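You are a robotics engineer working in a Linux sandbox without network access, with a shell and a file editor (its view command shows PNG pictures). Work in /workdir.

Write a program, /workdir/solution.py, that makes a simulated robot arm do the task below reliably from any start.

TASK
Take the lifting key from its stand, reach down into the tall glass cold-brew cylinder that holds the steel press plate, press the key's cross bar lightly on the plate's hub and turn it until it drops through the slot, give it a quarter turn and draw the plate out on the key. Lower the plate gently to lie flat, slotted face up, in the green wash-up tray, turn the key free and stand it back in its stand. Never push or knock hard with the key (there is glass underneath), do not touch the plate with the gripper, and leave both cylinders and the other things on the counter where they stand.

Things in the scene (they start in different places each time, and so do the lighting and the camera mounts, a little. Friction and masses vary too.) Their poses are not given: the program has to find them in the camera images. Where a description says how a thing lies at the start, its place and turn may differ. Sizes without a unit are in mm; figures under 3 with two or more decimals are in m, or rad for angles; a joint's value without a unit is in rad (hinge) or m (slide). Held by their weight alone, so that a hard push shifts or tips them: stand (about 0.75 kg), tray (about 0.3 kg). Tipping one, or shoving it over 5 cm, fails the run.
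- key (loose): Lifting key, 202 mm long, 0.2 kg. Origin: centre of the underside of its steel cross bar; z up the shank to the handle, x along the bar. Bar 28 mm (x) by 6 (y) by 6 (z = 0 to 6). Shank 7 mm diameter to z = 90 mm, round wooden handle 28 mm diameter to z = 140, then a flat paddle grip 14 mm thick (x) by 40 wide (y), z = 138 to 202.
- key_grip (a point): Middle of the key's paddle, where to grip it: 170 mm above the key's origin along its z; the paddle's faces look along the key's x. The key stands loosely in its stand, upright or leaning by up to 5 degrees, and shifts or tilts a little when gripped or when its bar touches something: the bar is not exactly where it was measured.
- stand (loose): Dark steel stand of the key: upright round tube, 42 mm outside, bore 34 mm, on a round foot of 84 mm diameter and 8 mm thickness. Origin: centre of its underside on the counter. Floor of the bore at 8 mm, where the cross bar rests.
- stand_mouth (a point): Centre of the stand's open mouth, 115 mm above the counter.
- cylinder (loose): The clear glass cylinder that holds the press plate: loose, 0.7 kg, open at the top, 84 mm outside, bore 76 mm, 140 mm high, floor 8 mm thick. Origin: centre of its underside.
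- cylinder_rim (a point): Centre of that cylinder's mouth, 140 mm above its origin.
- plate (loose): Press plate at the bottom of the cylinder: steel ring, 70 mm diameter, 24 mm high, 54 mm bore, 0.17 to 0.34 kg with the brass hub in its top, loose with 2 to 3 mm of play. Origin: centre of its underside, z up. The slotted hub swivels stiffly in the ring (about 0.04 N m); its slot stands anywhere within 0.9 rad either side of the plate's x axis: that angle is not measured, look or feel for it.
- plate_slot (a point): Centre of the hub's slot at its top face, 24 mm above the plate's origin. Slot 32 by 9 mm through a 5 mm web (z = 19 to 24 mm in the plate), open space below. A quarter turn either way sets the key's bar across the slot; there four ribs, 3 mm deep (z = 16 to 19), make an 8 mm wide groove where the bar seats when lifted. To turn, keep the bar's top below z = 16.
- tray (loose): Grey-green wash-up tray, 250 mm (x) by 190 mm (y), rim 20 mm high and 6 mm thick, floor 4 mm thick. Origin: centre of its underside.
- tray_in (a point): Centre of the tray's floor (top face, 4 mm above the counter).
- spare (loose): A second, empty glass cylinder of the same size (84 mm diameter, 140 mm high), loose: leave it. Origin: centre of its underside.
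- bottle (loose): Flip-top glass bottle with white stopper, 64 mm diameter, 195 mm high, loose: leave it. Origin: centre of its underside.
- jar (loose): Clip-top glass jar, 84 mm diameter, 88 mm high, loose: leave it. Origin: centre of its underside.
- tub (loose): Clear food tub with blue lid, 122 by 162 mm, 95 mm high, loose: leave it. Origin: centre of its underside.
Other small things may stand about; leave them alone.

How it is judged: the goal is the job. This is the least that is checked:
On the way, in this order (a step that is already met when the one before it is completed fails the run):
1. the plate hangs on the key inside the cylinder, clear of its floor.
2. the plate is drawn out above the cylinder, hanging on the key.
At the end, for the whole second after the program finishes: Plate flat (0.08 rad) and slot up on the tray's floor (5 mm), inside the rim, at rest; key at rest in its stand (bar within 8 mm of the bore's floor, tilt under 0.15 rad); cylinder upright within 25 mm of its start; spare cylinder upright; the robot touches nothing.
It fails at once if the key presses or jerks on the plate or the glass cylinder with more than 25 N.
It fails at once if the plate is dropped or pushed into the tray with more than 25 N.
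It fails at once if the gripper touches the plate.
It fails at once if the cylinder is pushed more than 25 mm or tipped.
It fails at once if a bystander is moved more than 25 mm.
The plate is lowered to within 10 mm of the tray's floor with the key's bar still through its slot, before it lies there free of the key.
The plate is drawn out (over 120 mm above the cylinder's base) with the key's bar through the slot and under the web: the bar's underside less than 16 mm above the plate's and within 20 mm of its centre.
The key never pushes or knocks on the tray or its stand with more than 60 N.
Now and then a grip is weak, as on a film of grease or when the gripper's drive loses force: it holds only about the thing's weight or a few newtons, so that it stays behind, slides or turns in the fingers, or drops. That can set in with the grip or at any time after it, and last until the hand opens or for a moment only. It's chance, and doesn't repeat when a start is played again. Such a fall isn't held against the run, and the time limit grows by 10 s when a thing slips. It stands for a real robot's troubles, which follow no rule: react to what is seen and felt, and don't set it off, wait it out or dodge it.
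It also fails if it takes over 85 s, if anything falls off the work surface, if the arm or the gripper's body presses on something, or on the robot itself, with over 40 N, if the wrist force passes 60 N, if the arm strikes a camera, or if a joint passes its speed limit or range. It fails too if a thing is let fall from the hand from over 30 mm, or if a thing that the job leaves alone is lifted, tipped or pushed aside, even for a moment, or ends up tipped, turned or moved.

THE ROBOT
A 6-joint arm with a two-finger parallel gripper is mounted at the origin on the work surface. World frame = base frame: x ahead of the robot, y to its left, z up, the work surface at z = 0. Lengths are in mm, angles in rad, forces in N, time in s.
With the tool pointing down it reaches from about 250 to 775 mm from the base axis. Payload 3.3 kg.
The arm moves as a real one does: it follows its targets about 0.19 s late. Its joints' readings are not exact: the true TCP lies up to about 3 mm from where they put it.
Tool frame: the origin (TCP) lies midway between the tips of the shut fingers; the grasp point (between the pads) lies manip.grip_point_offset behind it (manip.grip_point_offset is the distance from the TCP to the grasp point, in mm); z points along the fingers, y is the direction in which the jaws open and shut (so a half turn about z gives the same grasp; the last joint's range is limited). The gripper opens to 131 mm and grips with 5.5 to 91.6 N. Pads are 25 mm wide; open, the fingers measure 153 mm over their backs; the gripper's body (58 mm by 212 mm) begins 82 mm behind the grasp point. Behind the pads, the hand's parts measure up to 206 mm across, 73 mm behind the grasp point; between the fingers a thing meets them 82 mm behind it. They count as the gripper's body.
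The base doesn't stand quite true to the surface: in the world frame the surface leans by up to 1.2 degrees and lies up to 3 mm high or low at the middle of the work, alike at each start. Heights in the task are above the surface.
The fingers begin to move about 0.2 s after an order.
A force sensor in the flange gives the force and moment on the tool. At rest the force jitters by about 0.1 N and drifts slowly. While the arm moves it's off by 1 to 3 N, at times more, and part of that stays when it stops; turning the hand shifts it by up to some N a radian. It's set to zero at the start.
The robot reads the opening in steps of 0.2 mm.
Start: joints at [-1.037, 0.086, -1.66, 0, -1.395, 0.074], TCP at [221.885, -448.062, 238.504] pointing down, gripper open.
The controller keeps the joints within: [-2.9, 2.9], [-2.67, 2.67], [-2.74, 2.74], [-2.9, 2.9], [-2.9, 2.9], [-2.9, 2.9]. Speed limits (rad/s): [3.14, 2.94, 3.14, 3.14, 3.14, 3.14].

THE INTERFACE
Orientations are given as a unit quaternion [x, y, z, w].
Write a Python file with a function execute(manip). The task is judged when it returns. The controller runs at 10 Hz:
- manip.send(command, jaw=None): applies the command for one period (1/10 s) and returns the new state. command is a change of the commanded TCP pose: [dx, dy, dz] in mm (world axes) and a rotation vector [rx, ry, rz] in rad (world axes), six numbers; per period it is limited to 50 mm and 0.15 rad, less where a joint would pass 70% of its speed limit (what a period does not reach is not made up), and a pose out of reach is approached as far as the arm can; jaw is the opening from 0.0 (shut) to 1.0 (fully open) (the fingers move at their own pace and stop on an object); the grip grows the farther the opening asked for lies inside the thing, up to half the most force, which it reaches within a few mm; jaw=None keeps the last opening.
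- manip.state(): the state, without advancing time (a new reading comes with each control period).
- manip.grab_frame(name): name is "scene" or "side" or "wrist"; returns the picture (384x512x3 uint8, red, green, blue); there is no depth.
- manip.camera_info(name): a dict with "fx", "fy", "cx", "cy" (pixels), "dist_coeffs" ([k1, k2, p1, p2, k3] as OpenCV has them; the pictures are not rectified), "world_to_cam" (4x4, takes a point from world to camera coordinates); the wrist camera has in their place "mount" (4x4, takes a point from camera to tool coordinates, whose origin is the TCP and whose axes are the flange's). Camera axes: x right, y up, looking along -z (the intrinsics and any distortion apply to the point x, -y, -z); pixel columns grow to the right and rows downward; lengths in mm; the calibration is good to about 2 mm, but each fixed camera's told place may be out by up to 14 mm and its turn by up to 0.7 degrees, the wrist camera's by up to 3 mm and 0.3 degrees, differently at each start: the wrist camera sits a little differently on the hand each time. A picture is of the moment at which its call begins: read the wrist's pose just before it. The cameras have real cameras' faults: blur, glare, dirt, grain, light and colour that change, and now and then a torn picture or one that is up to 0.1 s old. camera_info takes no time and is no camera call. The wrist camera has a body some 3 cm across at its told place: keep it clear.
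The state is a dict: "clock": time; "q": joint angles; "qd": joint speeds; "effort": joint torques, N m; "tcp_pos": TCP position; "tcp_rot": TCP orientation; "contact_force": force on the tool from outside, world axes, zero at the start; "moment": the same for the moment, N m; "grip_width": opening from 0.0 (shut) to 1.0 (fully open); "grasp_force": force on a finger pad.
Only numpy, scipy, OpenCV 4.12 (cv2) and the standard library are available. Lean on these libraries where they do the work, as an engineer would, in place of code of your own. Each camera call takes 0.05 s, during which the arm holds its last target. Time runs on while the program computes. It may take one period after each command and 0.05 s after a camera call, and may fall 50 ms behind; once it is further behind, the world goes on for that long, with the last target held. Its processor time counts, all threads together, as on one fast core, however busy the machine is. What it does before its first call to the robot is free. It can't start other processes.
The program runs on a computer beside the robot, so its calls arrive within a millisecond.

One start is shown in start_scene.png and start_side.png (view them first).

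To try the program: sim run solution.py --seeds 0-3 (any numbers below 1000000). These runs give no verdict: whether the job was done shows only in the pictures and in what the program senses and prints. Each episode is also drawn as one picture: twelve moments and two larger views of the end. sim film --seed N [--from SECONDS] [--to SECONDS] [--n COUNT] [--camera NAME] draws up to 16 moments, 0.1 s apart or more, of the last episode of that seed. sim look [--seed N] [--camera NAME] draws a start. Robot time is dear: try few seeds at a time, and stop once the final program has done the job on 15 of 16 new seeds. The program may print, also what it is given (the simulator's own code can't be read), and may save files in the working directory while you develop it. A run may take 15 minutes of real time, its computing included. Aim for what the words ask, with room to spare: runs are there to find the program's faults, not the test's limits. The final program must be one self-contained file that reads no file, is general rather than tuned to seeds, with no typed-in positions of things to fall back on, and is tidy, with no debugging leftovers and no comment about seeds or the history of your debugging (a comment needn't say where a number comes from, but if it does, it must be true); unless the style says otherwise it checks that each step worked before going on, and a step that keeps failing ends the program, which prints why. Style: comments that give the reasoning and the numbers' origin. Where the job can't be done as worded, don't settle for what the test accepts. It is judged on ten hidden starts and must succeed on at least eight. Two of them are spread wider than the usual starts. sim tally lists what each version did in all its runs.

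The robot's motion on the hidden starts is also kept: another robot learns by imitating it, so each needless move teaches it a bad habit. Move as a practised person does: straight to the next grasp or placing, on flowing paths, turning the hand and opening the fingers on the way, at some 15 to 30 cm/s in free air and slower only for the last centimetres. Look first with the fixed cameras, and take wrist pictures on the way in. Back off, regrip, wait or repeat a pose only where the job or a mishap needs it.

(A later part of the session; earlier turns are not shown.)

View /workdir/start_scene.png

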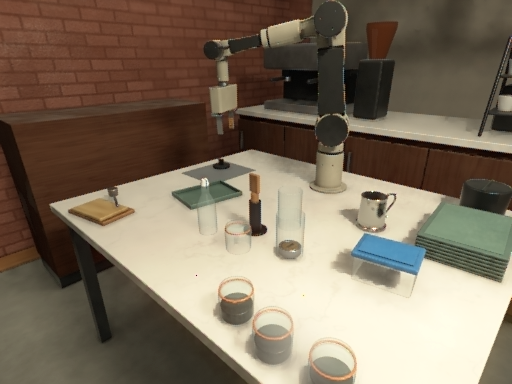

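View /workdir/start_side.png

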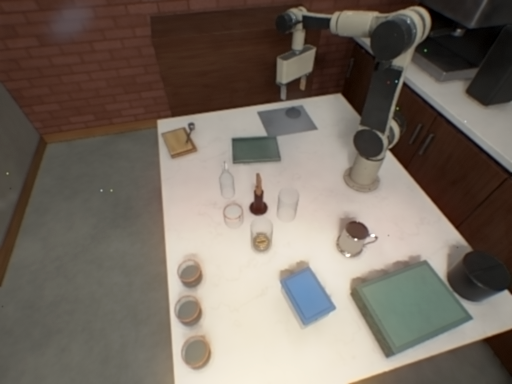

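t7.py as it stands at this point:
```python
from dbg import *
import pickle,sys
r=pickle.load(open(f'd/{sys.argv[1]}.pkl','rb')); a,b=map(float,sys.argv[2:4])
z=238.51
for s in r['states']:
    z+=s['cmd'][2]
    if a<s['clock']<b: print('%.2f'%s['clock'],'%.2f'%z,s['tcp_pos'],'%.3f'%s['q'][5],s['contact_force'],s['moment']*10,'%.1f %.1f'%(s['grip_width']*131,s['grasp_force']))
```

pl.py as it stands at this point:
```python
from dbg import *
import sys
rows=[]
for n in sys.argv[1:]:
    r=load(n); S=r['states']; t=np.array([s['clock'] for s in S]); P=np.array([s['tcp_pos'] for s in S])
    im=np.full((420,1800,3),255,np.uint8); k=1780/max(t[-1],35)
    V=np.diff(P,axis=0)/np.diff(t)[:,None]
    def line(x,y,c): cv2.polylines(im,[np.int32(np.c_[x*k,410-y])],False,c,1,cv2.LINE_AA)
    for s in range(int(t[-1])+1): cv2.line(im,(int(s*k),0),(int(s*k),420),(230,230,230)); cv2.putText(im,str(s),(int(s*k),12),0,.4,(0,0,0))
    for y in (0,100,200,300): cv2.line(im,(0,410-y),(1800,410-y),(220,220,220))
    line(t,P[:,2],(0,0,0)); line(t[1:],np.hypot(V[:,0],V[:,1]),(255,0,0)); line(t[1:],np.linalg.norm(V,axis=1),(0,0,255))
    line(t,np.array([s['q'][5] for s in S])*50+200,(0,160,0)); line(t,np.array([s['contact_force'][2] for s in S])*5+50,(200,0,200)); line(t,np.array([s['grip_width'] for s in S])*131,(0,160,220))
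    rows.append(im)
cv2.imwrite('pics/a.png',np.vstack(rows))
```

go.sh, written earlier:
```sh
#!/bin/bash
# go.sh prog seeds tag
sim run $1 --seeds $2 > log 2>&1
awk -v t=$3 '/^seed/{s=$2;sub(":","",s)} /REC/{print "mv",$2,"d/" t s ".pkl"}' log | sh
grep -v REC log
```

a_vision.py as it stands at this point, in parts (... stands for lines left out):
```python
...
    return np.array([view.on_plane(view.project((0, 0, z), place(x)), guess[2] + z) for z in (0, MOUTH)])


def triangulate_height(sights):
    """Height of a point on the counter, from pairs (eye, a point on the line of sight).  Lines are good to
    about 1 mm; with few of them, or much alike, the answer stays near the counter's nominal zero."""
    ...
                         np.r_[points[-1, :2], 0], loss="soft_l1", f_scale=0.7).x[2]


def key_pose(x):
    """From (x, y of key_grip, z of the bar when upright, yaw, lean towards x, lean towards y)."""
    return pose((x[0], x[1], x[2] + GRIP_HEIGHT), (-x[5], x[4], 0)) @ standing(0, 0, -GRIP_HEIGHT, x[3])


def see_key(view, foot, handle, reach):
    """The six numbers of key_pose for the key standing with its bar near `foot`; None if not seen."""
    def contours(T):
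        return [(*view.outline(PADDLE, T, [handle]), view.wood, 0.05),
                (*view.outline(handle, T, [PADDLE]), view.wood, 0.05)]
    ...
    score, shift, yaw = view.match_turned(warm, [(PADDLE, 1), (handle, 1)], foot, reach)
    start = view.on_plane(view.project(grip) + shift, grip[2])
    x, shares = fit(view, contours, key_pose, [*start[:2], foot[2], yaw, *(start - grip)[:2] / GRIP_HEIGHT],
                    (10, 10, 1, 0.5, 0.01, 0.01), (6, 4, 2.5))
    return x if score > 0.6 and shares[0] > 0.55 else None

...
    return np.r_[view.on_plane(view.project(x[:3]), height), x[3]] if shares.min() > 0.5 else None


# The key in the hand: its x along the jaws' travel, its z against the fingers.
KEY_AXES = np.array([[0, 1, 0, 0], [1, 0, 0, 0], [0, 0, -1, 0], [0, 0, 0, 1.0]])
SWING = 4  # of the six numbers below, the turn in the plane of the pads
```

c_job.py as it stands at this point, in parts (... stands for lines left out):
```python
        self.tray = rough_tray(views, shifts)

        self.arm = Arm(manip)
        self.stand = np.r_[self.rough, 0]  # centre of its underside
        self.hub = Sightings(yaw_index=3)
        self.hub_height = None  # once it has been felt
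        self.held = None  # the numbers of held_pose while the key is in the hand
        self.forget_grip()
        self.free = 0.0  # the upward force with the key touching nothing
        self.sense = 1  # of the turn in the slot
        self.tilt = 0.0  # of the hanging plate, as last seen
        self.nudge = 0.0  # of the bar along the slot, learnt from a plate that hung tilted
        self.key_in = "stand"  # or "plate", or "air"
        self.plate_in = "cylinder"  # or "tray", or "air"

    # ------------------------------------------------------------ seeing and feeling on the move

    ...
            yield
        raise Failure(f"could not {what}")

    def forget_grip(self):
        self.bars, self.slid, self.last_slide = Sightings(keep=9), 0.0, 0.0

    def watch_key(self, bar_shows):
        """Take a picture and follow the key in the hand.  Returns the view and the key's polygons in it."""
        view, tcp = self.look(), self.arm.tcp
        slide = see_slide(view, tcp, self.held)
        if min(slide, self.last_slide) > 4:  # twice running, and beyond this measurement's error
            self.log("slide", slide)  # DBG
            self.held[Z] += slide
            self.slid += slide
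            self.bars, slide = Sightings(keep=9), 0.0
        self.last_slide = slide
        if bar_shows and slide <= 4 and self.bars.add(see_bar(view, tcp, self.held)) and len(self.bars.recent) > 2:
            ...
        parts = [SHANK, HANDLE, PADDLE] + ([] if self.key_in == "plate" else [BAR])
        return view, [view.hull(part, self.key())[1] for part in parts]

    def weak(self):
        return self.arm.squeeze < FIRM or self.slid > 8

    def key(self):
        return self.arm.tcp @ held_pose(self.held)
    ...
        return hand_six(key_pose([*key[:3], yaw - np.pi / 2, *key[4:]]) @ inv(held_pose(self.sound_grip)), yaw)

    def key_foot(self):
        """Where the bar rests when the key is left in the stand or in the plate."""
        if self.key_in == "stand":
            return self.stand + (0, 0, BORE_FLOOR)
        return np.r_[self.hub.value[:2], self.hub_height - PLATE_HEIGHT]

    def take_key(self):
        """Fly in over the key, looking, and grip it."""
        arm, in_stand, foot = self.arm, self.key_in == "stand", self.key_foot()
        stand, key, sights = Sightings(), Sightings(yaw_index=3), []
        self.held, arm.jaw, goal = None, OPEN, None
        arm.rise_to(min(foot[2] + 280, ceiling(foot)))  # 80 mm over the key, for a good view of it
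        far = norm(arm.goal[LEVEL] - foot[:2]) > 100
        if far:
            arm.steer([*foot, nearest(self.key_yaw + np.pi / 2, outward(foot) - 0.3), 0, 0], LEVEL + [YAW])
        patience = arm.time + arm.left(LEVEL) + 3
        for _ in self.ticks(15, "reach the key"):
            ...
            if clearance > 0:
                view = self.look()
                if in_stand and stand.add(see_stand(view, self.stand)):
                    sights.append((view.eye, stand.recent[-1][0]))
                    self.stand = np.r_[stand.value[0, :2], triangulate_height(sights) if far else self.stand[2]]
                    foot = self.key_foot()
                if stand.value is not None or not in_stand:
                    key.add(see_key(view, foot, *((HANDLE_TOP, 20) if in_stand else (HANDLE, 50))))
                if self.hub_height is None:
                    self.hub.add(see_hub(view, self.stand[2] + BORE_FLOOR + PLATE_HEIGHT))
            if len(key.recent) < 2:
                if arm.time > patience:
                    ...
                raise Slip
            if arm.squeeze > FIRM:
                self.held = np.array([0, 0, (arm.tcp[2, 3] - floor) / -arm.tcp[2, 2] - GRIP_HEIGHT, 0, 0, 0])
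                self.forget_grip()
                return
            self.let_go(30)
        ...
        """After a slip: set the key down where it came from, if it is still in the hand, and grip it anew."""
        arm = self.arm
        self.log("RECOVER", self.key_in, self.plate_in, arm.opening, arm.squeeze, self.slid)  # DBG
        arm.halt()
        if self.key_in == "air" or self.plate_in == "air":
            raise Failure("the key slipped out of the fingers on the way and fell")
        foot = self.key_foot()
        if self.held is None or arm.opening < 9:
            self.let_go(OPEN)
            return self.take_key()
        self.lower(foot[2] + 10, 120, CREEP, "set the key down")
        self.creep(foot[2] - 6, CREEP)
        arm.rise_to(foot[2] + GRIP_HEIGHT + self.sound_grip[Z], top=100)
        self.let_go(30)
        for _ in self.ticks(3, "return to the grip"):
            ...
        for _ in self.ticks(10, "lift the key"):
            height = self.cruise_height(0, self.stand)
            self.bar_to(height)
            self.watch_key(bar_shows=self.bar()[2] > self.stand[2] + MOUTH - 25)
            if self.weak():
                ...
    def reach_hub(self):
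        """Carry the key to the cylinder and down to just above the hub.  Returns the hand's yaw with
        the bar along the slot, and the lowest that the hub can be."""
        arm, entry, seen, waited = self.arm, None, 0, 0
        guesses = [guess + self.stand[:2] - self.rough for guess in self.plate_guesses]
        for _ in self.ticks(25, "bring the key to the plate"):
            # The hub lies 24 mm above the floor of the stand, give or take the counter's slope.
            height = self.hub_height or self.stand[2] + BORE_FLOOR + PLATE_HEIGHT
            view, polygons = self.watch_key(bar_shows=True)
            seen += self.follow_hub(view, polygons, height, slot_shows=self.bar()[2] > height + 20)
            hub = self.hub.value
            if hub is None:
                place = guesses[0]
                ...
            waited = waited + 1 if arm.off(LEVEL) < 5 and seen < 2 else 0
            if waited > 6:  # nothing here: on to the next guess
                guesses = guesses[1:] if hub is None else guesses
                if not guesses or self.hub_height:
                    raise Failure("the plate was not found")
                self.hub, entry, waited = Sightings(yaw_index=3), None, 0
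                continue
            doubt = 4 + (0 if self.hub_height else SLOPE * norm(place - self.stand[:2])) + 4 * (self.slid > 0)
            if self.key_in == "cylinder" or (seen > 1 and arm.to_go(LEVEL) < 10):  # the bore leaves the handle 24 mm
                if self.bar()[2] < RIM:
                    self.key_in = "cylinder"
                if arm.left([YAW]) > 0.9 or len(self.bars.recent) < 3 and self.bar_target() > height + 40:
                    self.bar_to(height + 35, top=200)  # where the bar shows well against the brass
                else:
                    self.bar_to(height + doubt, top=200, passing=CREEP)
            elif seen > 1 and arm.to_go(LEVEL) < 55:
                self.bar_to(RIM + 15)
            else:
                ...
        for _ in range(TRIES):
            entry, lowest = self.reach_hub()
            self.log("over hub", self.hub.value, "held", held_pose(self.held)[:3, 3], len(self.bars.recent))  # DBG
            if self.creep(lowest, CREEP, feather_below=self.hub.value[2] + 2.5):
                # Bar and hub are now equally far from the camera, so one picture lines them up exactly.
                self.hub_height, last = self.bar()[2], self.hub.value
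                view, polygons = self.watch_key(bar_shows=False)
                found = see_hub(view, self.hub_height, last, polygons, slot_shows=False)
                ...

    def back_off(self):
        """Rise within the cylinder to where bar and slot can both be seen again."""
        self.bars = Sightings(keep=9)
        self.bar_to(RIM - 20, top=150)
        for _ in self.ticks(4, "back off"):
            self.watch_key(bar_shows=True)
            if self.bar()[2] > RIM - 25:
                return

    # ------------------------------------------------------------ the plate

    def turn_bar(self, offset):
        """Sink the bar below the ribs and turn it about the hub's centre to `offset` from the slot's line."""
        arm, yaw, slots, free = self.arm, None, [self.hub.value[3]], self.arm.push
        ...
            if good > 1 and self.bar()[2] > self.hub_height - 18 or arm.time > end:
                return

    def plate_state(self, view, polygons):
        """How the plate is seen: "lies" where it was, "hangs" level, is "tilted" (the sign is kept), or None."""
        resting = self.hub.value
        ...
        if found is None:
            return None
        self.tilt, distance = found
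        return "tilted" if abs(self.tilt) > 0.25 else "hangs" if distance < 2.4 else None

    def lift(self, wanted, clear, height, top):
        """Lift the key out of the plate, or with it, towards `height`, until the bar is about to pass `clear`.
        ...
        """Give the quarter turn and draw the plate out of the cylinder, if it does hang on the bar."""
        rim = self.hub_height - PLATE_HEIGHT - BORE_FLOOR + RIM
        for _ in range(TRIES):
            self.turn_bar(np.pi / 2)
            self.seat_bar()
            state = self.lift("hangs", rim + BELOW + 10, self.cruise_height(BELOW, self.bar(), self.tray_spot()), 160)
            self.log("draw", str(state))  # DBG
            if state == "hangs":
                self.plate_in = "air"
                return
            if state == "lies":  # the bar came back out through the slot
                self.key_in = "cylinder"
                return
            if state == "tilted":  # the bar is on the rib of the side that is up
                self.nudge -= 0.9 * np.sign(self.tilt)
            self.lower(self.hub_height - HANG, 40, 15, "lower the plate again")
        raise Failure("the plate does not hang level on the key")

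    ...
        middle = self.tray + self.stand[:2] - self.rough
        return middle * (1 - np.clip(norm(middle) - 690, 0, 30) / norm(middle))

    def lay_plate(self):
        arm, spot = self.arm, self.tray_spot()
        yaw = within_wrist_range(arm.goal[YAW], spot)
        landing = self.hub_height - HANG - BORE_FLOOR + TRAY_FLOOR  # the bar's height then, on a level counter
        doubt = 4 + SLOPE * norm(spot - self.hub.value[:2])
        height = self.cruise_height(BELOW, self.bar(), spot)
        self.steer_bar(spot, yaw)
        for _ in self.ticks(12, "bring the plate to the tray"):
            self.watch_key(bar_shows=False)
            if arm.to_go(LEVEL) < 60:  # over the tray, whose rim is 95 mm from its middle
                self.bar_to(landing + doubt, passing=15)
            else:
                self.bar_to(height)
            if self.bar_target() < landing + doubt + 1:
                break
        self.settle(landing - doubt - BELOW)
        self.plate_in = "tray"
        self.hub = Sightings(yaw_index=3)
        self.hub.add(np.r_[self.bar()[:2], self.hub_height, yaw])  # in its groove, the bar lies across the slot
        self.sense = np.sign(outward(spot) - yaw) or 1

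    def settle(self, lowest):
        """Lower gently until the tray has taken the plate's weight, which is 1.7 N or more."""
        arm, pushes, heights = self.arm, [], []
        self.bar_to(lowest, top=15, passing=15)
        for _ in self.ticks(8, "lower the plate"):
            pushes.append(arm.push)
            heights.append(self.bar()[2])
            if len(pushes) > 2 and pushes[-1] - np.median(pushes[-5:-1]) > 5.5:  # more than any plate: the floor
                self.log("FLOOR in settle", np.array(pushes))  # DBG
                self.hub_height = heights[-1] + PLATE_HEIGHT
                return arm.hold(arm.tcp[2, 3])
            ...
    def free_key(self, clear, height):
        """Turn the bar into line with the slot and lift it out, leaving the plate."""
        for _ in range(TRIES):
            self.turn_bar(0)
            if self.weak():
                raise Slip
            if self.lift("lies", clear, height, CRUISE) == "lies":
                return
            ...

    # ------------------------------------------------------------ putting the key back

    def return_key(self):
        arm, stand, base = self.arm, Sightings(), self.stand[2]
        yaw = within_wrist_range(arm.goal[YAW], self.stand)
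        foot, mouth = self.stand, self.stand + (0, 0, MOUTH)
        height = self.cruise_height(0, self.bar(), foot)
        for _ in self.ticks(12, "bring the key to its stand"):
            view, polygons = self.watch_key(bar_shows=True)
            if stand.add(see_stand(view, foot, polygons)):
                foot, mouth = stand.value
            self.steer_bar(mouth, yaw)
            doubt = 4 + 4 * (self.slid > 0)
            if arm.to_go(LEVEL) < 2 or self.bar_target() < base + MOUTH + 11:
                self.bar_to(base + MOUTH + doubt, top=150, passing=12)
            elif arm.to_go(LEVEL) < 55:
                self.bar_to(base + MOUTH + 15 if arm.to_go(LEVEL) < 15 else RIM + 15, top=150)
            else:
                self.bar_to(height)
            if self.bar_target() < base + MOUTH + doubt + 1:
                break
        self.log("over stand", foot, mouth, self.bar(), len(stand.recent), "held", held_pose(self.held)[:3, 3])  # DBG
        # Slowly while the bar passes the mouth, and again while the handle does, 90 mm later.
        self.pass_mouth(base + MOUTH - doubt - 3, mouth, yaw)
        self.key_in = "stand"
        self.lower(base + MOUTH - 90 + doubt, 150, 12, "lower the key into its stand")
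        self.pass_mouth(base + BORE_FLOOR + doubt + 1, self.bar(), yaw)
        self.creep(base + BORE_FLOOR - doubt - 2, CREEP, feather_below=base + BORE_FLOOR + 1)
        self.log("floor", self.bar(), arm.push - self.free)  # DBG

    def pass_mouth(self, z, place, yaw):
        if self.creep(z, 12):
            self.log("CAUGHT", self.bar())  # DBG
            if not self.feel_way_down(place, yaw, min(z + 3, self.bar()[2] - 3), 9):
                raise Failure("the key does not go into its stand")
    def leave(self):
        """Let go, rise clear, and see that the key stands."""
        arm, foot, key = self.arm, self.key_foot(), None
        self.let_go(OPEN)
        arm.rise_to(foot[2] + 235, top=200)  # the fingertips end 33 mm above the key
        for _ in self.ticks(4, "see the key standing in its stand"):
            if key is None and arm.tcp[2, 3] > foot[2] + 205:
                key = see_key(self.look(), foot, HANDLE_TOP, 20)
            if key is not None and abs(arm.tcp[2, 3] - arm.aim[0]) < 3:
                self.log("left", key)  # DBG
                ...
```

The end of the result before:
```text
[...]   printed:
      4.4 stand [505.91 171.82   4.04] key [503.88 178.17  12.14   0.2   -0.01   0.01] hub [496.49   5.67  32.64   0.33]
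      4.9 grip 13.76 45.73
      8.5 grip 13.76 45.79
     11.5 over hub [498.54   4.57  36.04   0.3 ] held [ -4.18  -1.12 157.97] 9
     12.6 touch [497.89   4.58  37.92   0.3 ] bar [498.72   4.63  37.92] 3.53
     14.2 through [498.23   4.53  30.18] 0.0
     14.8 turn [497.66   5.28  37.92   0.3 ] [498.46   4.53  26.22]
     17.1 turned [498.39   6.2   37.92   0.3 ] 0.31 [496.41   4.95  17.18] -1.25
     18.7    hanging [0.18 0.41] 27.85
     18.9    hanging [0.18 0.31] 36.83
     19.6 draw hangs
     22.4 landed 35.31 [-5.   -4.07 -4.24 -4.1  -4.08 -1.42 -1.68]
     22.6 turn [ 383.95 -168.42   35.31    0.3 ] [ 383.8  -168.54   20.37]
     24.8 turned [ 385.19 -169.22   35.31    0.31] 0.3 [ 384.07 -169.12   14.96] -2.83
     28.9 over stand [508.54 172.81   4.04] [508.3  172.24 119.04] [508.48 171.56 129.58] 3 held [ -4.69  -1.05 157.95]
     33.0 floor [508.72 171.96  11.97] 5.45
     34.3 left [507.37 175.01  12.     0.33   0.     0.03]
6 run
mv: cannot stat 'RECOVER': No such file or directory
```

```bash
cd /workdir; sed -i "s/\/REC\//\/REC d\//; s/grep -v REC/grep -v -e 'REC d' -e drawn/" go.sh; grep RECOVER log; python3 t7.py h10 4.7 9.2; python3 pl.py h10 h6 h7 h9
```

View /workdir/pics/a.png

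```text
      5.2 RECOVER stand cylinder 13.95 6.08 0.0
4.78 170.54 [504.83 178.12 170.95] -1.367 [ 2.56 -1.55  0.1 ] [ 1.   -1.57  0.21] 13.8 36.7
4.88 170.54 [504.88 178.14 170.95] -1.367 [ 3.28 -1.59  2.01] [-0.18  0.34  0.11] 13.8 45.7
4.98 170.54 [504.89 178.15 170.94] -1.367 [ 3.75 -1.43  0.02] [ 0.58 -0.82  0.23] 13.8 45.8
5.13 184.04 [504.85 178.13 170.9 ] -1.367 [ 3.45 -1.45  0.08] [ 0.55 -0.5  -0.  ] 13.9 6.1
5.28 184.04 [502.9  177.38 173.9 ] -1.367 [ 3.44 -1.86 -1.22] [ 0.66 -0.89  0.31] 14.1 6.0
5.43 180.99 [504.28 178.   180.36] -1.367 [ 3.74 -0.95 -0.61] [0.09 1.8  0.44] 13.9 6.0
5.58 179.79 [504.4  178.05 181.21] -1.367 [ 3.29 -1.28 -0.82] [0.03 1.79 0.25] 13.9 6.0
5.68 178.99 [504.39 178.05 181.19] -1.367 [ 3.14 -1.31 -0.72] [0.12 1.63 0.33] 13.9 6.0
5.78 178.19 [504.53 178.11 181.2 ] -1.367 [ 3.05 -1.2  -0.06] [-0.29  2.45  0.3 ] 13.9 6.0
5.88 177.39 [505.38 178.48 180.92] -1.367 [ 3.05 -1.    0.22] [0.15 2.86 0.18] 13.9 6.0
5.98 176.59 [505.14 178.37 179.84] -1.367 [ 3.23 -1.05  0.43] [-0.32  2.91  0.43] 13.9 6.0
6.08 175.79 [504.95 178.29 178.88] -1.367 [ 3.09 -1.21  0.34] [-0.16  2.69 -0.01] 13.9 6.0
6.18 174.99 [504.93 178.28 178.17] -1.367 [ 2.87 -1.66  0.67] [-0.14  2.55  0.16] 13.9 6.0
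6.28 174.19 [504.95 178.28 177.42] -1.367 [ 3.24 -1.49  0.42] [-0.22  2.66  0.22] 13.9 6.0
6.38 173.39 [504.86 178.25 176.03] -1.367 [ 3.06 -1.32  0.64] [-0.18  2.23  0.38] 13.9 6.0
6.48 172.59 [504.79 178.21 174.62] -1.367 [ 3.41 -1.26  1.  ] [0.16 1.4  0.31] 13.9 6.0
6.58 171.79 [504.77 178.22 173.5 ] -1.367 [ 3.38 -1.14  0.78] [-0.03  0.77  0.18] 13.9 6.0
6.68 170.99 [504.76 178.21 172.58] -1.367 [ 3.78 -1.67  0.82] [0.45 0.6  0.1 ] 13.9 6.0
6.78 170.19 [504.74 178.2  171.73] -1.367 [ 3.51 -1.45  1.06] [0.3  0.32 0.16] 13.9 6.0
6.88 169.39 [504.72 178.19 170.9 ] -1.367 [ 3.61 -1.2   0.85] [0.26 0.22 0.21] 13.9 6.0
6.98 168.59 [504.7  178.18 170.07] -1.367 [ 3.75 -1.12  0.69] [0.46 0.23 0.03] 13.9 6.0
7.08 167.79 [504.68 178.18 169.24] -1.367 [ 3.47 -1.69  0.74] [0.47 0.09 0.11] 13.9 6.0
7.18 166.99 [504.67 178.17 168.43] -1.367 [ 3.93 -1.23  0.74] [0.34 0.08 0.29] 13.9 6.0
7.28 166.19 [504.67 178.16 167.63] -1.367 [ 3.6  -1.78  1.07] [ 0.4  -0.04  0.07] 13.9 6.0
7.38 165.39 [504.65 178.16 166.82] -1.367 [ 3.72 -1.11  1.31] [ 0.43 -0.29  0.01] 13.9 6.0
7.48 164.59 [504.65 178.16 166.02] -1.367 [ 3.68 -0.99  1.29] [ 0.15 -0.11  0.23] 13.9 6.0
7.58 167.77 [504.59 178.14 165.37] -1.367 [ 3.23 -1.36  0.85] [ 0.4  -0.53  0.13] 13.9 6.0
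7.68 169.68 [504.59 178.13 165.36] -1.367 [ 3.52 -1.47  0.52] [ 0.31 -0.72  0.22] 13.9 6.0
7.78 170.54 [504.46 178.07 165.36] -1.367 [ 3.52 -1.12  0.62] [0.32 0.34 0.12] 26.0 0.0
7.88 170.54 [503.25 177.56 165.67] -1.367 [ 2.97 -1.81  0.24] [0.37 0.73 0.14] 29.4 0.0
7.98 170.54 [503.62 177.71 166.81] -1.367 [ 3.32 -1.74  0.04] [0.42 0.52 0.16] 30.0 0.0
8.08 170.54 [504.11 177.92 168.11] -1.367 [ 3.67 -1.42 -0.  ] [0.25 0.69 0.19] 30.0 0.0
8.18 170.54 [504.36 178.02 169.2 ] -1.367 [ 3.47 -0.82  0.32] [0.38 0.6  0.27] 30.0 0.0
8.28 170.54 [504.49 178.09 169.86] -1.367 [ 3.43 -1.24  0.12] [0.38 0.73 0.23] 15.5 0.0
8.38 170.54 [504.47 178.08 170.02] -1.367 [ 3.85 -1.17 -1.97] [0.26 0.5  0.1 ] 13.8 45.8
8.48 170.54 [504.42 178.07 170.06] -1.367 [ 3.81 -1.34 -1.93] [0.41 0.87 0.18] 13.8 45.8
8.58 170.54 [504.42 178.07 170.14] -1.367 [ 3.72 -1.23 -2.  ] [0.05 0.61 0.19] 13.8 45.8
8.73 184.04 [504.27 177.99 170.81] -1.367 [ 3.76 -1.13 -3.2 ] [0.34 0.59 0.33] 13.8 45.8
8.88 211.04 [504.25 177.99 180.4 ] -1.367 [ 3.13 -1.1  -4.06] [0.55 0.38 0.02] 13.8 45.8
9.03 251.54 [504.78 178.23 203.18] -1.367 [ 4.06 -0.78 -3.98] [0.53 0.49 0.11] 13.8 45.8
9.18 292.04 [505.39 178.51 238.16] -1.367 [ 4.73 -1.54 -3.68] [0.56 0.45 0.15] 13.8 45.8
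```

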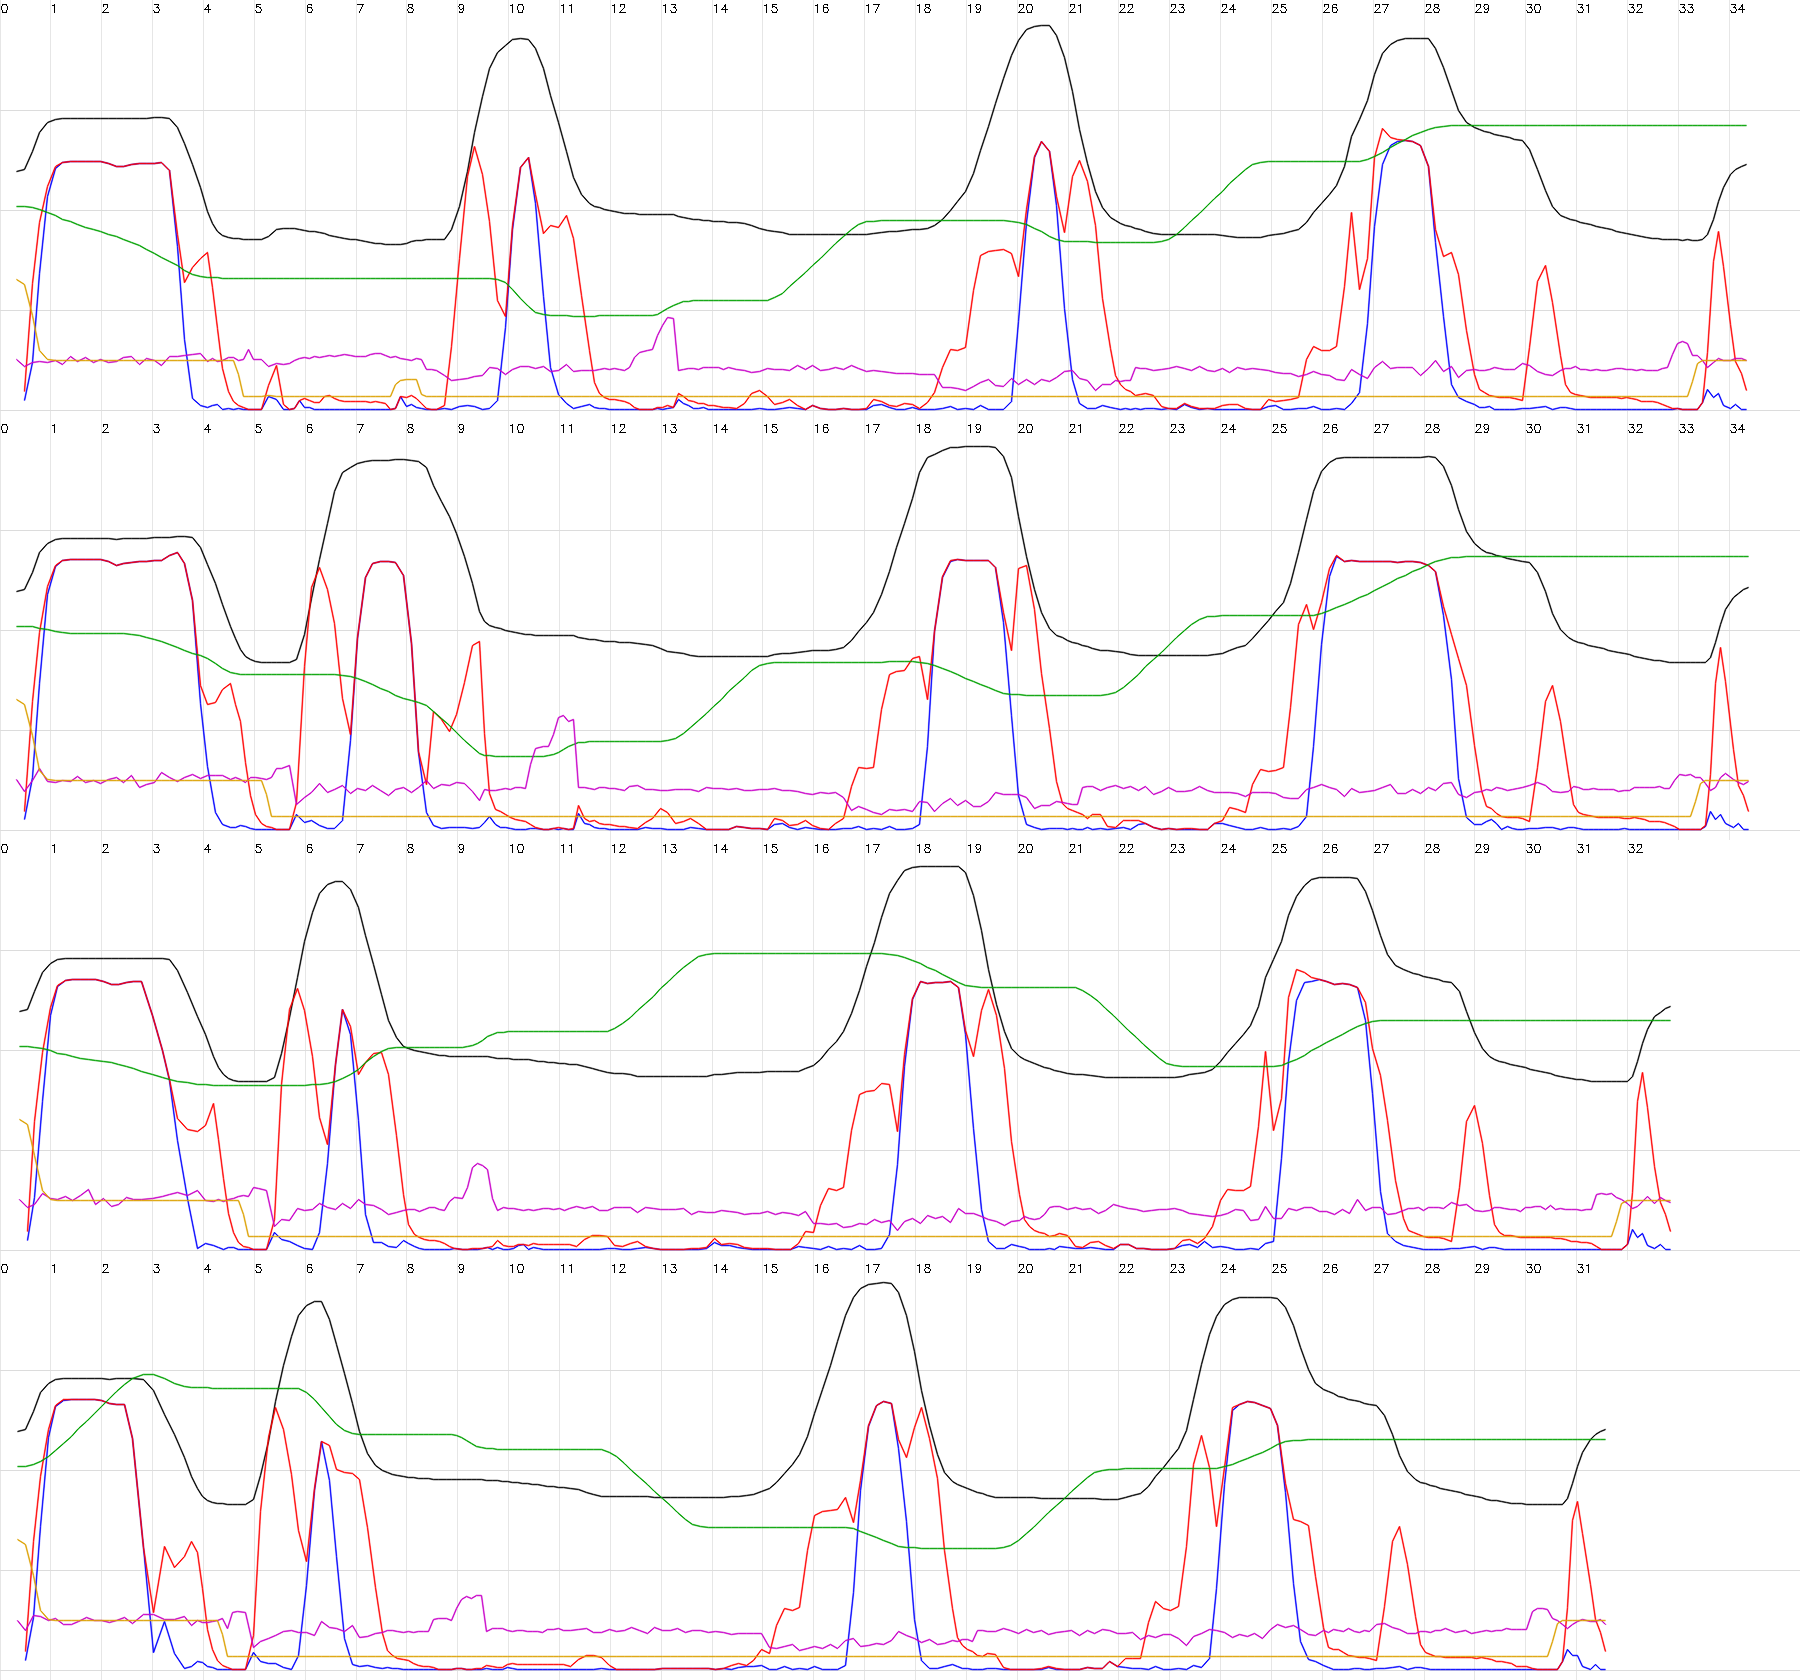

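```bash
cd /workdir; python3 - <<'E'
def edit(f):
    global s,fn
    fn=f; s=open(f).read()
def save(): open(fn,'w').write(s)
def rep(a,b):
    global s
    assert a in s,a
    s=s.replace(a,b)
def between(a,b,new):
    global s
    i=s.index(a); j=s.index(b,i); s=s[:i]+new+s[j:]
edit('a_vision.py')
between('def triangulate_height','def key_pose','')
rep('''def see_key(view, foot, handle, reach):
    """The six numbers of key_pose for the key standing with its bar near `foot`; None if not seen."""
''','''def see_key(view, foot, in_stand):
    """The six numbers of key_pose for the key standing with its bar near `foot`; None if not seen."""
    handle, reach, lean = (HANDLE_TOP, 20, 0.01) if in_stand else (HANDLE, 60, 0.03)  # the stand allows little lean

''')
rep("(10, 10, 1, 0.5, 0.01, 0.01)","(10, 10, 1, 0.5, lean, lean)")
rep('''# The key in the hand: its x''','''def see_tray_under(view, spot):
    """Whether the ground is green around a plate that is to lie at `spot`."""
    uv = view.project(drum(48, TRAY_FLOOR) + np.r_[spot, 0])
    return np.mean(sample((view.g - view.r) / (view.light + 0.15), uv[None]) > 0.06) > 0.6  # the hand hides a part


# The key in the hand: its x''')
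save()
edit('c_job.py')
rep("stand, key, sights = Sightings(), Sightings(yaw_index=3), []","stand, key = Sightings(), Sightings(yaw_index=3)")
rep('''                    sights.append((view.eye, stand.recent[-1][0]))
                    self.stand = np.r_[stand.value[0, :2], triangulate_height(sights) if far else self.stand[2]]
''','''                    self.stand = stand.value[0]
''')
rep('''        far = norm(arm.goal[LEVEL] - foot[:2]) > 100
        if far:
''','''        if norm(arm.goal[LEVEL] - foot[:2]) > 100:
''')
rep("see_key(view, foot, *((HANDLE_TOP, 20) if in_stand else (HANDLE, 50)))","see_key(view, foot, in_stand)")
rep("see_key(self.look(), foot, HANDLE_TOP, 20)","see_key(self.look(), foot, in_stand=True)")
rep('''        self.stand = np.r_[self.rough, 0]  # centre of its underside
''','''        # All heights count from the stand's underside, taken as zero.  An error there goes into the key's
        # apparent length in the hand, and so cancels wherever the bar is to meet something.
        self.stand = np.r_[self.rough, 0]
''')
s=s.replace("self.stand[2] + ","").replace("base + ","").replace(", base = self.arm, Sightings(), self.stand[2]"," = self.arm, Sightings()")
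rep('''        """Where the bar rests when the key is left in the stand or in the plate."""
        if self.key_in == "stand":
            return self.stand + (0, 0, BORE_FLOOR)
        return np.r_[self.hub.value[:2], self.hub_height - PLATE_HEIGHT]
''','''        """Where the bar comes to rest if the key is let go: in the stand, on the hub, or down in the plate."""
        if self.key_in == "stand":
            return self.stand + (0, 0, BORE_FLOOR)
        return np.r_[self.hub.value[:2], self.hub_height - PLATE_HEIGHT * (self.key_in == "plate")]
''')
rep('''        self.hub_height = None  # once it has been felt
''','''        self.hub_height, self.hub_felt = BORE_FLOOR + PLATE_HEIGHT, False
''')
rep('''                if self.hub_height is None:
                    self.hub.add(see_hub(view, BORE_FLOOR + PLATE_HEIGHT))''','''                if in_stand:
                    self.hub.add(see_hub(view, self.hub_height))''')
rep('''            # The hub lies 24 mm above the floor of the stand, give or take the counter's slope.
            height = self.hub_height or BORE_FLOOR + PLATE_HEIGHT
''','')
rep("arm, entry, seen, waited = self.arm, None, 0, 0","arm, height, entry, seen, waited = self.arm, self.hub_height, None, 0, 0")
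rep("if not guesses or self.hub_height:","if not guesses or self.key_in == \"cylinder\":")
rep("doubt = 4 + (0 if self.hub_height else SLOPE * norm(place - self.stand[:2])) + 4 * (self.slid > 0)","doubt = self.doubt + (0 if self.hub_felt else SLOPE * norm(place - self.stand[:2]))")
rep('''                    self.key_in = "cylinder"
                if arm.left''','''                    self.key_in = "cylinder"
                    self.check_grip()
                if arm.left''')
rep("self.hub_height, last = self.bar()[2], self.hub.value","self.hub_height, self.hub_felt, last = self.bar()[2], True, self.hub.value")
rep("self.hub.value[2] + 2.5","self.hub_height + 2.5")
rep('''    def forget_grip(self):
        self.bars, self.slid, self.last_slide = Sightings(keep=9), 0.0, 0.0
''','''    def forget_grip(self):
        self.bars, self.slid, self.last_slide = Sightings(keep=9), 0.0, 0.0
        # How far the bar's height may be out: the joints' readings, and more unless gripped in the stand.
        self.doubt = 4.0 if self.key_in == "stand" else 8.0
''')
rep("            self.slid += slide\n","            self.slid, self.doubt = self.slid + slide, 8.0\n")
rep("        self.forget_grip()\n        self.free","        self.free")
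rep('''        self.key_in = "stand"  # or "plate", or "air"
        self.plate_in = "cylinder"  # or "tray", or "air"
''','''        self.key_in = "stand"  # or "air", "cylinder" (above the hub), "plate" (through the slot)
        self.plate_in = "cylinder"  # or "air", "tray"
        self.forget_grip()
''')
rep('''    def weak(self):
        return self.arm.squeeze < FIRM or self.slid > 8
''','''    def check_grip(self):
        """For where the key can be set down; in mid-air the best that can be done is to go on."""
        if self.arm.squeeze < FIRM or self.slid > 8:
            raise Slip
''')
import re
s=re.sub(r"( +)if self.weak\(\):\n +raise Slip\n",r"\1self.check_grip()\n",s)
rep("            doubt = 4 + 4 * (self.slid > 0)\n","")
rep('''        self.lower(foot[2] + 10, 120, CREEP, "set the key down")
        self.creep(foot[2] - 6, CREEP)
''','''        self.lower(foot[2] + 4 + self.doubt, 120, CREEP, "set the key down")
        self.creep(foot[2] + 2 - self.doubt, CREEP)
''')
rep('''        self.bars = Sightings(keep=9)
        self.bar_to(RIM - 20, top=150)
''','''        self.bars = Sightings(keep=9)
        self.bar_to(RIM - 20, top=150)
        self.steer_bar(self.hub.value, self.arm.goal[YAW])
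''')
rep('''            self.watch_key(bar_shows=True)
            if self.bar()[2] > RIM - 25:''','''            self.watch_key(bar_shows=True)
            self.check_grip()
            if self.bar()[2] > RIM - 25:''')
between('    def turn_bar(','    def plate_state','''    def turn_bar(self, across):
        """Sink the bar below the ribs and turn it about the hub's centre until it lies across the slot, or along it."""
        arm, yaw, slots, free = self.arm, None, [self.hub.value[3]], self.arm.push
        for _ in self.ticks(10, "turn the key in the plate"):
            if arm.push - free > 5:  # on the floor: the heights were out
                self.log("FLOOR in turn", self.bar())  # DBG
                self.hub_height, free = self.bar()[2] + PLATE_HEIGHT, np.inf
                arm.hold(arm.tcp[2, 3])
            self.bar_to(self.hub_height - TURN_DEPTH, top=15)
            crossing = abs(np.sin(heading(self.key()) - slots[-1]))
            # The handle hides half of the slot as that comes to lie across the bar, which spoils its angle.
            if self.watch_plate(across and crossing > 0.9) and crossing < 0.85:
                slots.append(self.hub.recent[-1][3])
            if yaw is None and self.bar_target() < self.hub_height - 15:
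                self.log("turn", self.hub.value, self.bar())  # DBG
                yaw = arm.goal[YAW] + self.sense * 0.4  # of two ways equally long, the one wanted
            if yaw is not None:
                yaw = nearest(np.median(slots[-12:]) + (0 if across else np.pi / 2), yaw)
                if abs(yaw - outward(self.hub.value)) > WRIST_RANGE + 0.6:
                    raise Failure("the hub turns with the key")
                self.centre_bar(yaw, across)
                if arm.left([YAW]) > 0.3 or abs(yaw - arm.goal[YAW]) > 0.015:
                    arm.steer(self.hand_for(0, 0, 0, yaw), [YAW])
                if arm.off([YAW]) < 0.04 and arm.left([YAW]) < 0.2:
                    self.log("turned", self.hub.value, self.bar(), heading(self.key()))  # DBG
                    return

    def watch_plate(self, bar_across):
        """Follow the hub, and the bar too when it shows through the slot.  Tells whether the hub was seen."""
        view, polygons = self.watch_key(bar_shows=False)
        self.check_grip()
        found = see_bar_through_slot(view, self.arm.tcp, self.held) if bar_across else None
        if found is not None:
            self.held += 0.5 * (found - self.held)
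        return self.follow_hub(view, polygons, self.hub_height)

    def centre_bar(self, yaw, across):
        """Aim the bar at the slot's middle; returns how far off it still is along the slot, where the shank has play."""
        slot = yaw if across else yaw + np.pi / 2
        along = np.array([np.cos(slot), np.sin(slot)])
        place = self.hub.value[:2] + across * self.nudge * along
        self.arm.steer(self.hand_for(*place, 0, yaw), LEVEL + TILT)
        return abs((self.bar()[:2] - place) @ along)

    def line_up(self, across):
        """Rise to just under the ribs, but no farther until the bar is under its way up.  The groove leaves
        it 1 mm either side and the slot 2; half of that is kept in hand for the camera's error."""
        arm, end, good = self.arm, self.arm.time + 2.5, 0
        for _ in self.ticks(4, "line up the bar"):
            self.bar_to(self.hub_height - 15.5, top=CREEP)
            self.watch_plate(across)
            good = good + 1 if self.centre_bar(arm.goal[YAW], across) < (0.45 if across else 1) else 0
            if good > 1 and (not across or self.bar()[2] > self.hub_height - 18) or arm.time > end:
                self.log("lined", good, self.centre_bar(arm.goal[YAW], across))  # DBG
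                return

''')
rep('''        return "tilted" if abs(self.tilt) > 0.25 else "hangs" if distance < 2.4 else None
''','''        if distance < 2.4 and abs(self.tilt) < 0.4:  # on a rib the plate tips by 0.8 rad, 6 pixels aside
            return "hangs"
        return "tilted" if abs(self.tilt) > 0.25 else None
''')
rep('''            self.turn_bar(np.pi / 2)
            self.seat_bar()
''','''            self.turn_bar(across=True)
            self.line_up(across=True)
''')
rep('''            self.turn_bar(0)
            self.check_grip()
''','''            self.turn_bar(across=False)
            self.line_up(across=False)
''')
between('    def lay_plate','    def settle','''    def lay_plate(self):
        """Carry the plate to the tray and lower it until it lies there, the bar still through its slot."""
        arm, spot, green = self.arm, self.tray_spot(), False
        yaw = within_wrist_range(arm.goal[YAW], spot)
        doubt = self.doubt + SLOPE * norm(spot - self.hub.value[:2])
        height = self.cruise_height(BELOW, self.bar(), spot)
        self.steer_bar(spot, yaw)
        self.hub_height += TRAY_FLOOR - BORE_FLOOR  # if the counter is level
        self.hub = Sightings(yaw_index=3)
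        self.hub.add(np.r_[spot, self.hub_height, yaw])  # in its groove, the bar lies across the slot
        self.sense = np.sign(outward(spot) - yaw) or 1
        landing = self.hub_height - HANG
        for _ in self.ticks(12, "bring the plate to the tray"):
            view, _ = self.watch_key(bar_shows=False)
            green = green or arm.off(LEVEL) < 150 and see_tray_under(view, spot)
            if arm.to_go(LEVEL) < 60:  # over the tray, whose rim is 95 mm from its middle
                self.bar_to(landing + doubt, passing=15)
            else:
                self.bar_to(height)
            if arm.off(LEVEL) < 5:
                self.plate_in = "tray"  # a slip would leave it there
                self.check_grip()
            if self.bar_target() < landing + 60 and not green:
                raise Failure("the tray is not where it was seen")
            if self.bar_target() < landing + doubt + 1:
                break
        self.plate_in = "tray"
        self.settle(landing - doubt - BELOW)

''')
rep('''            pushes.append(arm.push)
''','''            self.check_grip()
            pushes.append(arm.push)
''')
between('    def return_key','    def pass_mouth','''    def return_key(self):
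        """Carry the key to its stand and lower it until it stands on the bore's floor."""
        arm, stand = self.arm, Sightings()
        yaw = within_wrist_range(arm.goal[YAW], self.stand)
        foot, mouth = self.stand, self.stand + (0, 0, MOUTH)
        height = self.cruise_height(0, self.bar(), foot)
        for _ in self.ticks(12, "bring the key to its stand"):
            view, polygons = self.watch_key(bar_shows=True)
            if stand.add(see_stand(view, foot, polygons)):
                foot, mouth = stand.value
            self.steer_bar(mouth, yaw)
            if arm.to_go(LEVEL) > 55:
                self.bar_to(height)
            elif arm.to_go(LEVEL) > 15:
                self.bar_to(RIM + 15, top=150)
            elif arm.to_go(LEVEL) > 2 and self.bar_target() > MOUTH + 13:
                self.bar_to(MOUTH + 15, top=150)
            else:
                self.bar_to(MOUTH + self.doubt, top=150, passing=12)
                if self.bar_target() < MOUTH + self.doubt + 1:
                    break
        self.key_in = "stand"
        self.log("over stand", foot, mouth, self.bar(), len(stand.recent), "held", held_pose(self.held)[:3, 3])  # DBG
        # Slowly while the bar passes the mouth, and again while the handle does, 90 mm later.
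        self.pass_mouth(MOUTH - self.doubt - 1, mouth, yaw)
        self.lower(MOUTH - 90 + self.doubt, 150, 12, "lower the key into its stand")
        self.pass_mouth(BORE_FLOOR + self.doubt + 1, self.bar(), yaw)
        self.creep(BORE_FLOOR - self.doubt - 2, CREEP, feather_below=BORE_FLOOR + 1)
        self.log("floor", self.bar(), arm.push - self.free)  # DBG

''')
rep('''        self.let_go(OPEN)
        arm.rise_to(foot[2] + 235, top=200)''','''        arm.halt()
        self.let_go(OPEN)
        arm.rise_to(max(foot[2] + 235, arm.sent[Z]), top=200)''')
rep('''                self.key_in = "cylinder"
            for _ in range(TRIES):
                self.enter_slot()
                self.check_grip()
''','''                self.key_in = "cylinder"
            else:
                self.back_off()
            for _ in range(TRIES):
                self.enter_slot()
''')
save()
E
cat > dev_tail.py <<'E'

class Grease(Rec):
    """dev only: fakes a weak grip by holding the jaws slightly open and reporting them shut"""
    on=False; due=None
    def fake(s,st):
        return dict(st,grip_width=13.8/131,grasp_force=TRIG[2]) if s.on else st
    def send(s,c,jaw=None):
        st=s.m.state()
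        if s.due is not None and st['clock']>s.due: s.on=True; s.due=None; s.t0=st['clock']; print('   GREASE at z',st['tcp_pos'][2].round(1))
        if s.on and (jaw>.15 or st['tcp_pos'][2]>TRIG[3] or st['clock']>s.t0+TRIG[4]): s.on=False
        return s.fake(Rec.send(s,c,16/131 if s.on else jaw))
_execute=execute
def execute(manip):
    import traceback
    np.set_printoptions(suppress=True,linewidth=200)
    m=Grease(manip); m.views=[]; log=Job.log; used=[]
    def hook(job,*a):
        log(job,*a)
        if TRIG and a[0]==TRIG[0]:
            used.append(1)
            if len(used)==TRIG[5]: m.due=m.state()['clock']+TRIG[1]
    Job.log=hook
    try: _execute(m)
    except Exception: print(traceback.format_exc())
    finally:
        m.notes=[(t,getattr(v,'dbg',[])) for t,v in m.views]; m.save()
E
cat > mk.sh <<'E'
(cat a_vision.py b_arm.py c_job.py rec.py; echo "TRIG=${1:-None}"; cat dev_tail.py) > dev.py
E
sh mk.sh "('grip',0,45,210,9,1)"; ./go.sh dev.py 11 k; sh mk.sh "('lined',0.9,45,212,9,1)"; ./go.sh dev.py 12 k;  sh mk.sh "('lined',0,45,208,9,2)"; ./go.sh dev.py 13 k; sh mk.sh "('over hub',-1,6,240,9,1)"; ./go.sh dev.py 14 k
```

```text
seed 11: ran (39.13 s, 0.28 s of it while the program computed)
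  peaks (forces smoothed over 0.04 s; joint_speed as a share of its limit): {'wrist_N': 5.54, 'joint_speed': 0.35}
  printed:
      4.7 stand [456.47 355.48   0.  ] key [455.95 359.02   7.7    2.87  -0.01   0.01] hub [550.27 203.84  32.     1.91]
      5.2 grip 13.76 45.79
       GREASE at z 167.0
      6.1 RECOVER stand cylinder 16.08 0.0 0.0
      6.3 RECOVER stand cylinder 0.58 0.0 0.0
      8.2 stand [456.36 355.34   0.  ] key [455.23 364.14   7.5    2.95  -0.01   0.05] hub [550.27 203.84  32.     1.91]
      8.7 grip 13.76 45.67
     11.8 over hub [551.04 199.87  32.     1.93] held [-11.9   -1.54 158.33] 9
     12.7 touch [551.48 200.4   34.47   1.93] bar [551.37 199.93  34.47] 3.86
     15.0 through [551.71 200.2   26.72] 0.0
     15.6 turn [551.37 200.01  34.47   1.93] [551.65 200.2   21.93]
     17.8 turned [551.63 199.42  34.47   1.91] [551.12 198.99  14.25] -2.76
     18.1 lined 2 0.44
     19.0    hanging [-0.04  1.01] 27.36
     19.2    hanging [-0.03  1.02] 36.71
     19.9 draw hangs
     24.4 landed 36.76 [-3.88 -3.51 -3.73 -3.84 -3.29 -3.66 -3.68 -1.26 -1.2 ]
     24.6 turn [ 339.21 -371.65   33.61   -1.23] [ 338.83 -373.01   22.13]
     26.8 turned [ 338.53 -370.87   36.76   -1.21] [ 338.99 -370.35   16.84] -1.23
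     27.1 lined 2 0.11
     32.5 over stand [454.2  354.64   0.  ] [454.54 355.14 115.  ] [455.31 354.44 124.54] 3 held [-12.05  -1.49 158.32]
     36.3 floor [455.02 355.13   8.46] 1.76
     37.6 left [456.44 358.36   7.87   2.     0.01   0.01]
1 run
seed 12: ran (39.62 s, 0.37 s of it while the program computed)
  peaks (forces smoothed over 0.04 s; joint_speed as a share of its limit): {'wrist_N': 59.04, 'joint_speed': 0.44}
  printed:
      4.6 stand [491.43 221.66   0.  ] key [491.38 220.33   8.56   0.51  -0.01   0.01] hub [626.04 116.7   32.     2.06]
      5.1 grip 13.76 45.59
      8.1 over hub [627.83 114.85  32.     2.08] held [ -0.41   0.09 158.79] 9
      9.5 touch [628.19 114.76  33.32   2.08] bar [628.42 114.68  33.32] 4.32
     11.7 through [628.38 114.65  25.35] -0.0
     12.3 turn [627.52 115.04  33.32   2.07] [628.45 114.66  20.59]
     14.5 turned [627.04 113.41  33.32   2.03] [627.91 114.59  14.62] 0.48
     15.3 lined 5 0.11
     16.2    hanging [0.08 0.23] 27.65
     16.3    hanging [0.02 0.22] 36.78
       GREASE at z 207.9
     16.6 RECOVER plate cylinder 15.11 0.0 0.0
     16.9 RECOVER plate cylinder 0.58 0.0 0.0
     18.7 stand [491.43 221.66   0.  ] key [636.13  94.08   9.04   0.53   0.02  -0.07] hub [626.16 113.52  33.32   2.01]
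     19.2 grip 13.76 45.75
     19.4 turn [625.88 113.52  33.32   2.02] [632.18 105.66   9.33]
     19.5 FLOOR in turn [632.19 105.65   9.18]
     21.8 turned [638.38 120.36  33.18   2.06] [632.07 116.55  12.8 ] -1.04
     22.1 lined 2 0.34
     23.3    hanging None 38.73
     23.4    hanging None 47.92
     23.6    hanging None 56.88
     23.7    hanging None 65.92
     23.9    hanging None 74.93
     23.9 PLATE CAME ALONG
     25.6 FLOOR in turn [649.16 123.23  31.9 ]
     25.7 turn [644.18 123.33  33.18   2.05] [649.16 123.23  31.9 ]
     25.8 turned [644.18 123.33  33.18   2.05] [649.54 123.53  31.87] -1.06
     26.4 lined 2 0.12
     27.6    hanging None 39.14
     27.8    hanging None 48.01
     27.9    hanging None 56.98
     28.1    hanging None 65.95
     28.2    hanging None 74.89
     28.2 PLATE CAME ALONG
     30.3 turn [644.18 123.33  33.18   2.05] [644.76 123.23  43.59]
     30.3 turned [644.18 123.33  33.18   2.05] [644.76 123.23  43.59] -1.1
     30.6 lined 2 0.24
     31.8    hanging None 39.0
     32.0    hanging None 47.92
     32.1    hanging None 56.94
     32.3    hanging None 65.94
     32.4    hanging None 74.88
     32.4 PLATE CAME ALONG
     34.5 turn [644.18 123.33  33.18   2.05] [644.76 123.23  43.6 ]
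     34.5 turned [644.18 123.33  33.18   2.05] [644.76 123.23  43.6 ] -1.1
     34.8 lined 2 0.24
     36.0    hanging None 38.99
     36.2    hanging None 47.92
     36.3    hanging None 56.93
     36.5    hanging None 65.94
     36.6    hanging None 74.87
     36.6 PLATE CAME ALONG
    Stopped: the key does not come free of the plate
1 run
seed 13: ran (40.81 s, 0.31 s of it while the program computed)
  peaks (forces smoothed over 0.04 s; joint_speed as a share of its limit): {'wrist_N': 16.19, 'joint_speed': 0.33}
  printed:
      4.6 stand [587.32 178.52   0.  ] key [588.42 179.51   8.6    0.61  -0.01   0.02] hub [472.34  48.92  32.     0.74]
      5.1 grip 13.76 45.73
      8.3 over hub [472.26  46.47  32.     0.74] held [ -0.68  -0.48 158.89] 9
      9.5 touch [472.59  45.78  33.41   0.74] bar [472.66  46.02  33.41] 2.73
     11.0 wander 7.62 [472.84  45.43  33.07]
     11.1 wander 7.58 [472.83  45.45  33.06]
     14.2 through [474.38  44.34  25.45] -0.03
     14.8 turn [474.53  44.42  33.41   0.71] [474.22  44.32  20.65]
     17.1 turned [473.5   44.55  33.41   0.69] [473.94  43.35  14.01] -0.87
     17.8 lined 2 0.41
     18.9    hanging [-0.05  0.92] 30.18
     19.0    hanging [-0.04  0.58] 39.04
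     19.8 draw hangs
     22.7 landed 32.35 [-4.51 -4.16 -3.51 -3.85 -3.61 -1.84 -1.88]
     22.9 turn [ 601.99 -191.25   30.88    0.72] [ 602.78 -191.71   17.53]
     25.1 turned [ 602.76 -190.38   32.35    0.74] [ 601.45 -190.92   12.58] -2.4
     25.6 lined 2 0.26
       GREASE at z 175.0
     26.2 slide 13.0
     26.2 RECOVER plate tray 13.8 45 13.0
     28.2 grip 13.76 45.78
     28.4 turn [ 602.93 -190.46   32.35    0.74] [ 602.92 -191.27    8.35]
     28.4 turned [ 602.93 -190.46   32.35    0.74] [ 602.92 -191.27    8.35] -2.42
     28.7 lined 2 0.44
     33.0 over stand [586.99 178.83   0.  ] [587.04 179.35 115.  ] [587.16 178.11 129.64] 3 held [ -1.05  -0.71 158.66]
     38.0 floor [587.34 179.12   8.01] 2.72
     39.4 left [589.21 178.85   8.3    0.77  -0.     0.01]
1 run
seed 14: ran (22.02 s, 0.28 s of it while the program computed)
  peaks (forces smoothed over 0.04 s; joint_speed as a share of its limit): {'wrist_N': 4.57, 'joint_speed': 0.37}
  printed:
      4.3 stand [606.56 129.11   0.  ] key [606.21 133.08   8.89   2.78  -0.02  -0.01] hub [555.97 241.31  32.     2.11]
      4.8 grip 13.76 45.79
      7.7 over hub [554.26 242.68  32.     2.1 ] held [ -3.94  -0.98 158.89] 9
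       GREASE at z 207.3
      8.1 touch [555.19 244.63  38.59   2.1 ] bar [554.58 243.57  38.59] 2.55
      9.7 wander 2.62 [555.29 244.45  36.68]
      9.8 wander 2.54 [555.31 244.45  36.63]
     10.8 wander 2.23 [556.41 244.87  35.78]
     10.9 wander 2.32 [556.59 244.96  35.89]
     12.6 wander 2.02 [554.56 245.83  34.16]
     12.7 wander 1.94 [554.56 245.82  34.15]
     15.6 wander 2.24 [556.47 247.63  33.62]
     15.7 wander 2.08 [556.37 247.57  33.62]
     17.0 RECOVER cylinder cylinder 4.07 0.0 0.0
    Stopped: the key is not to be seen standing in the cylinder
1 run
```

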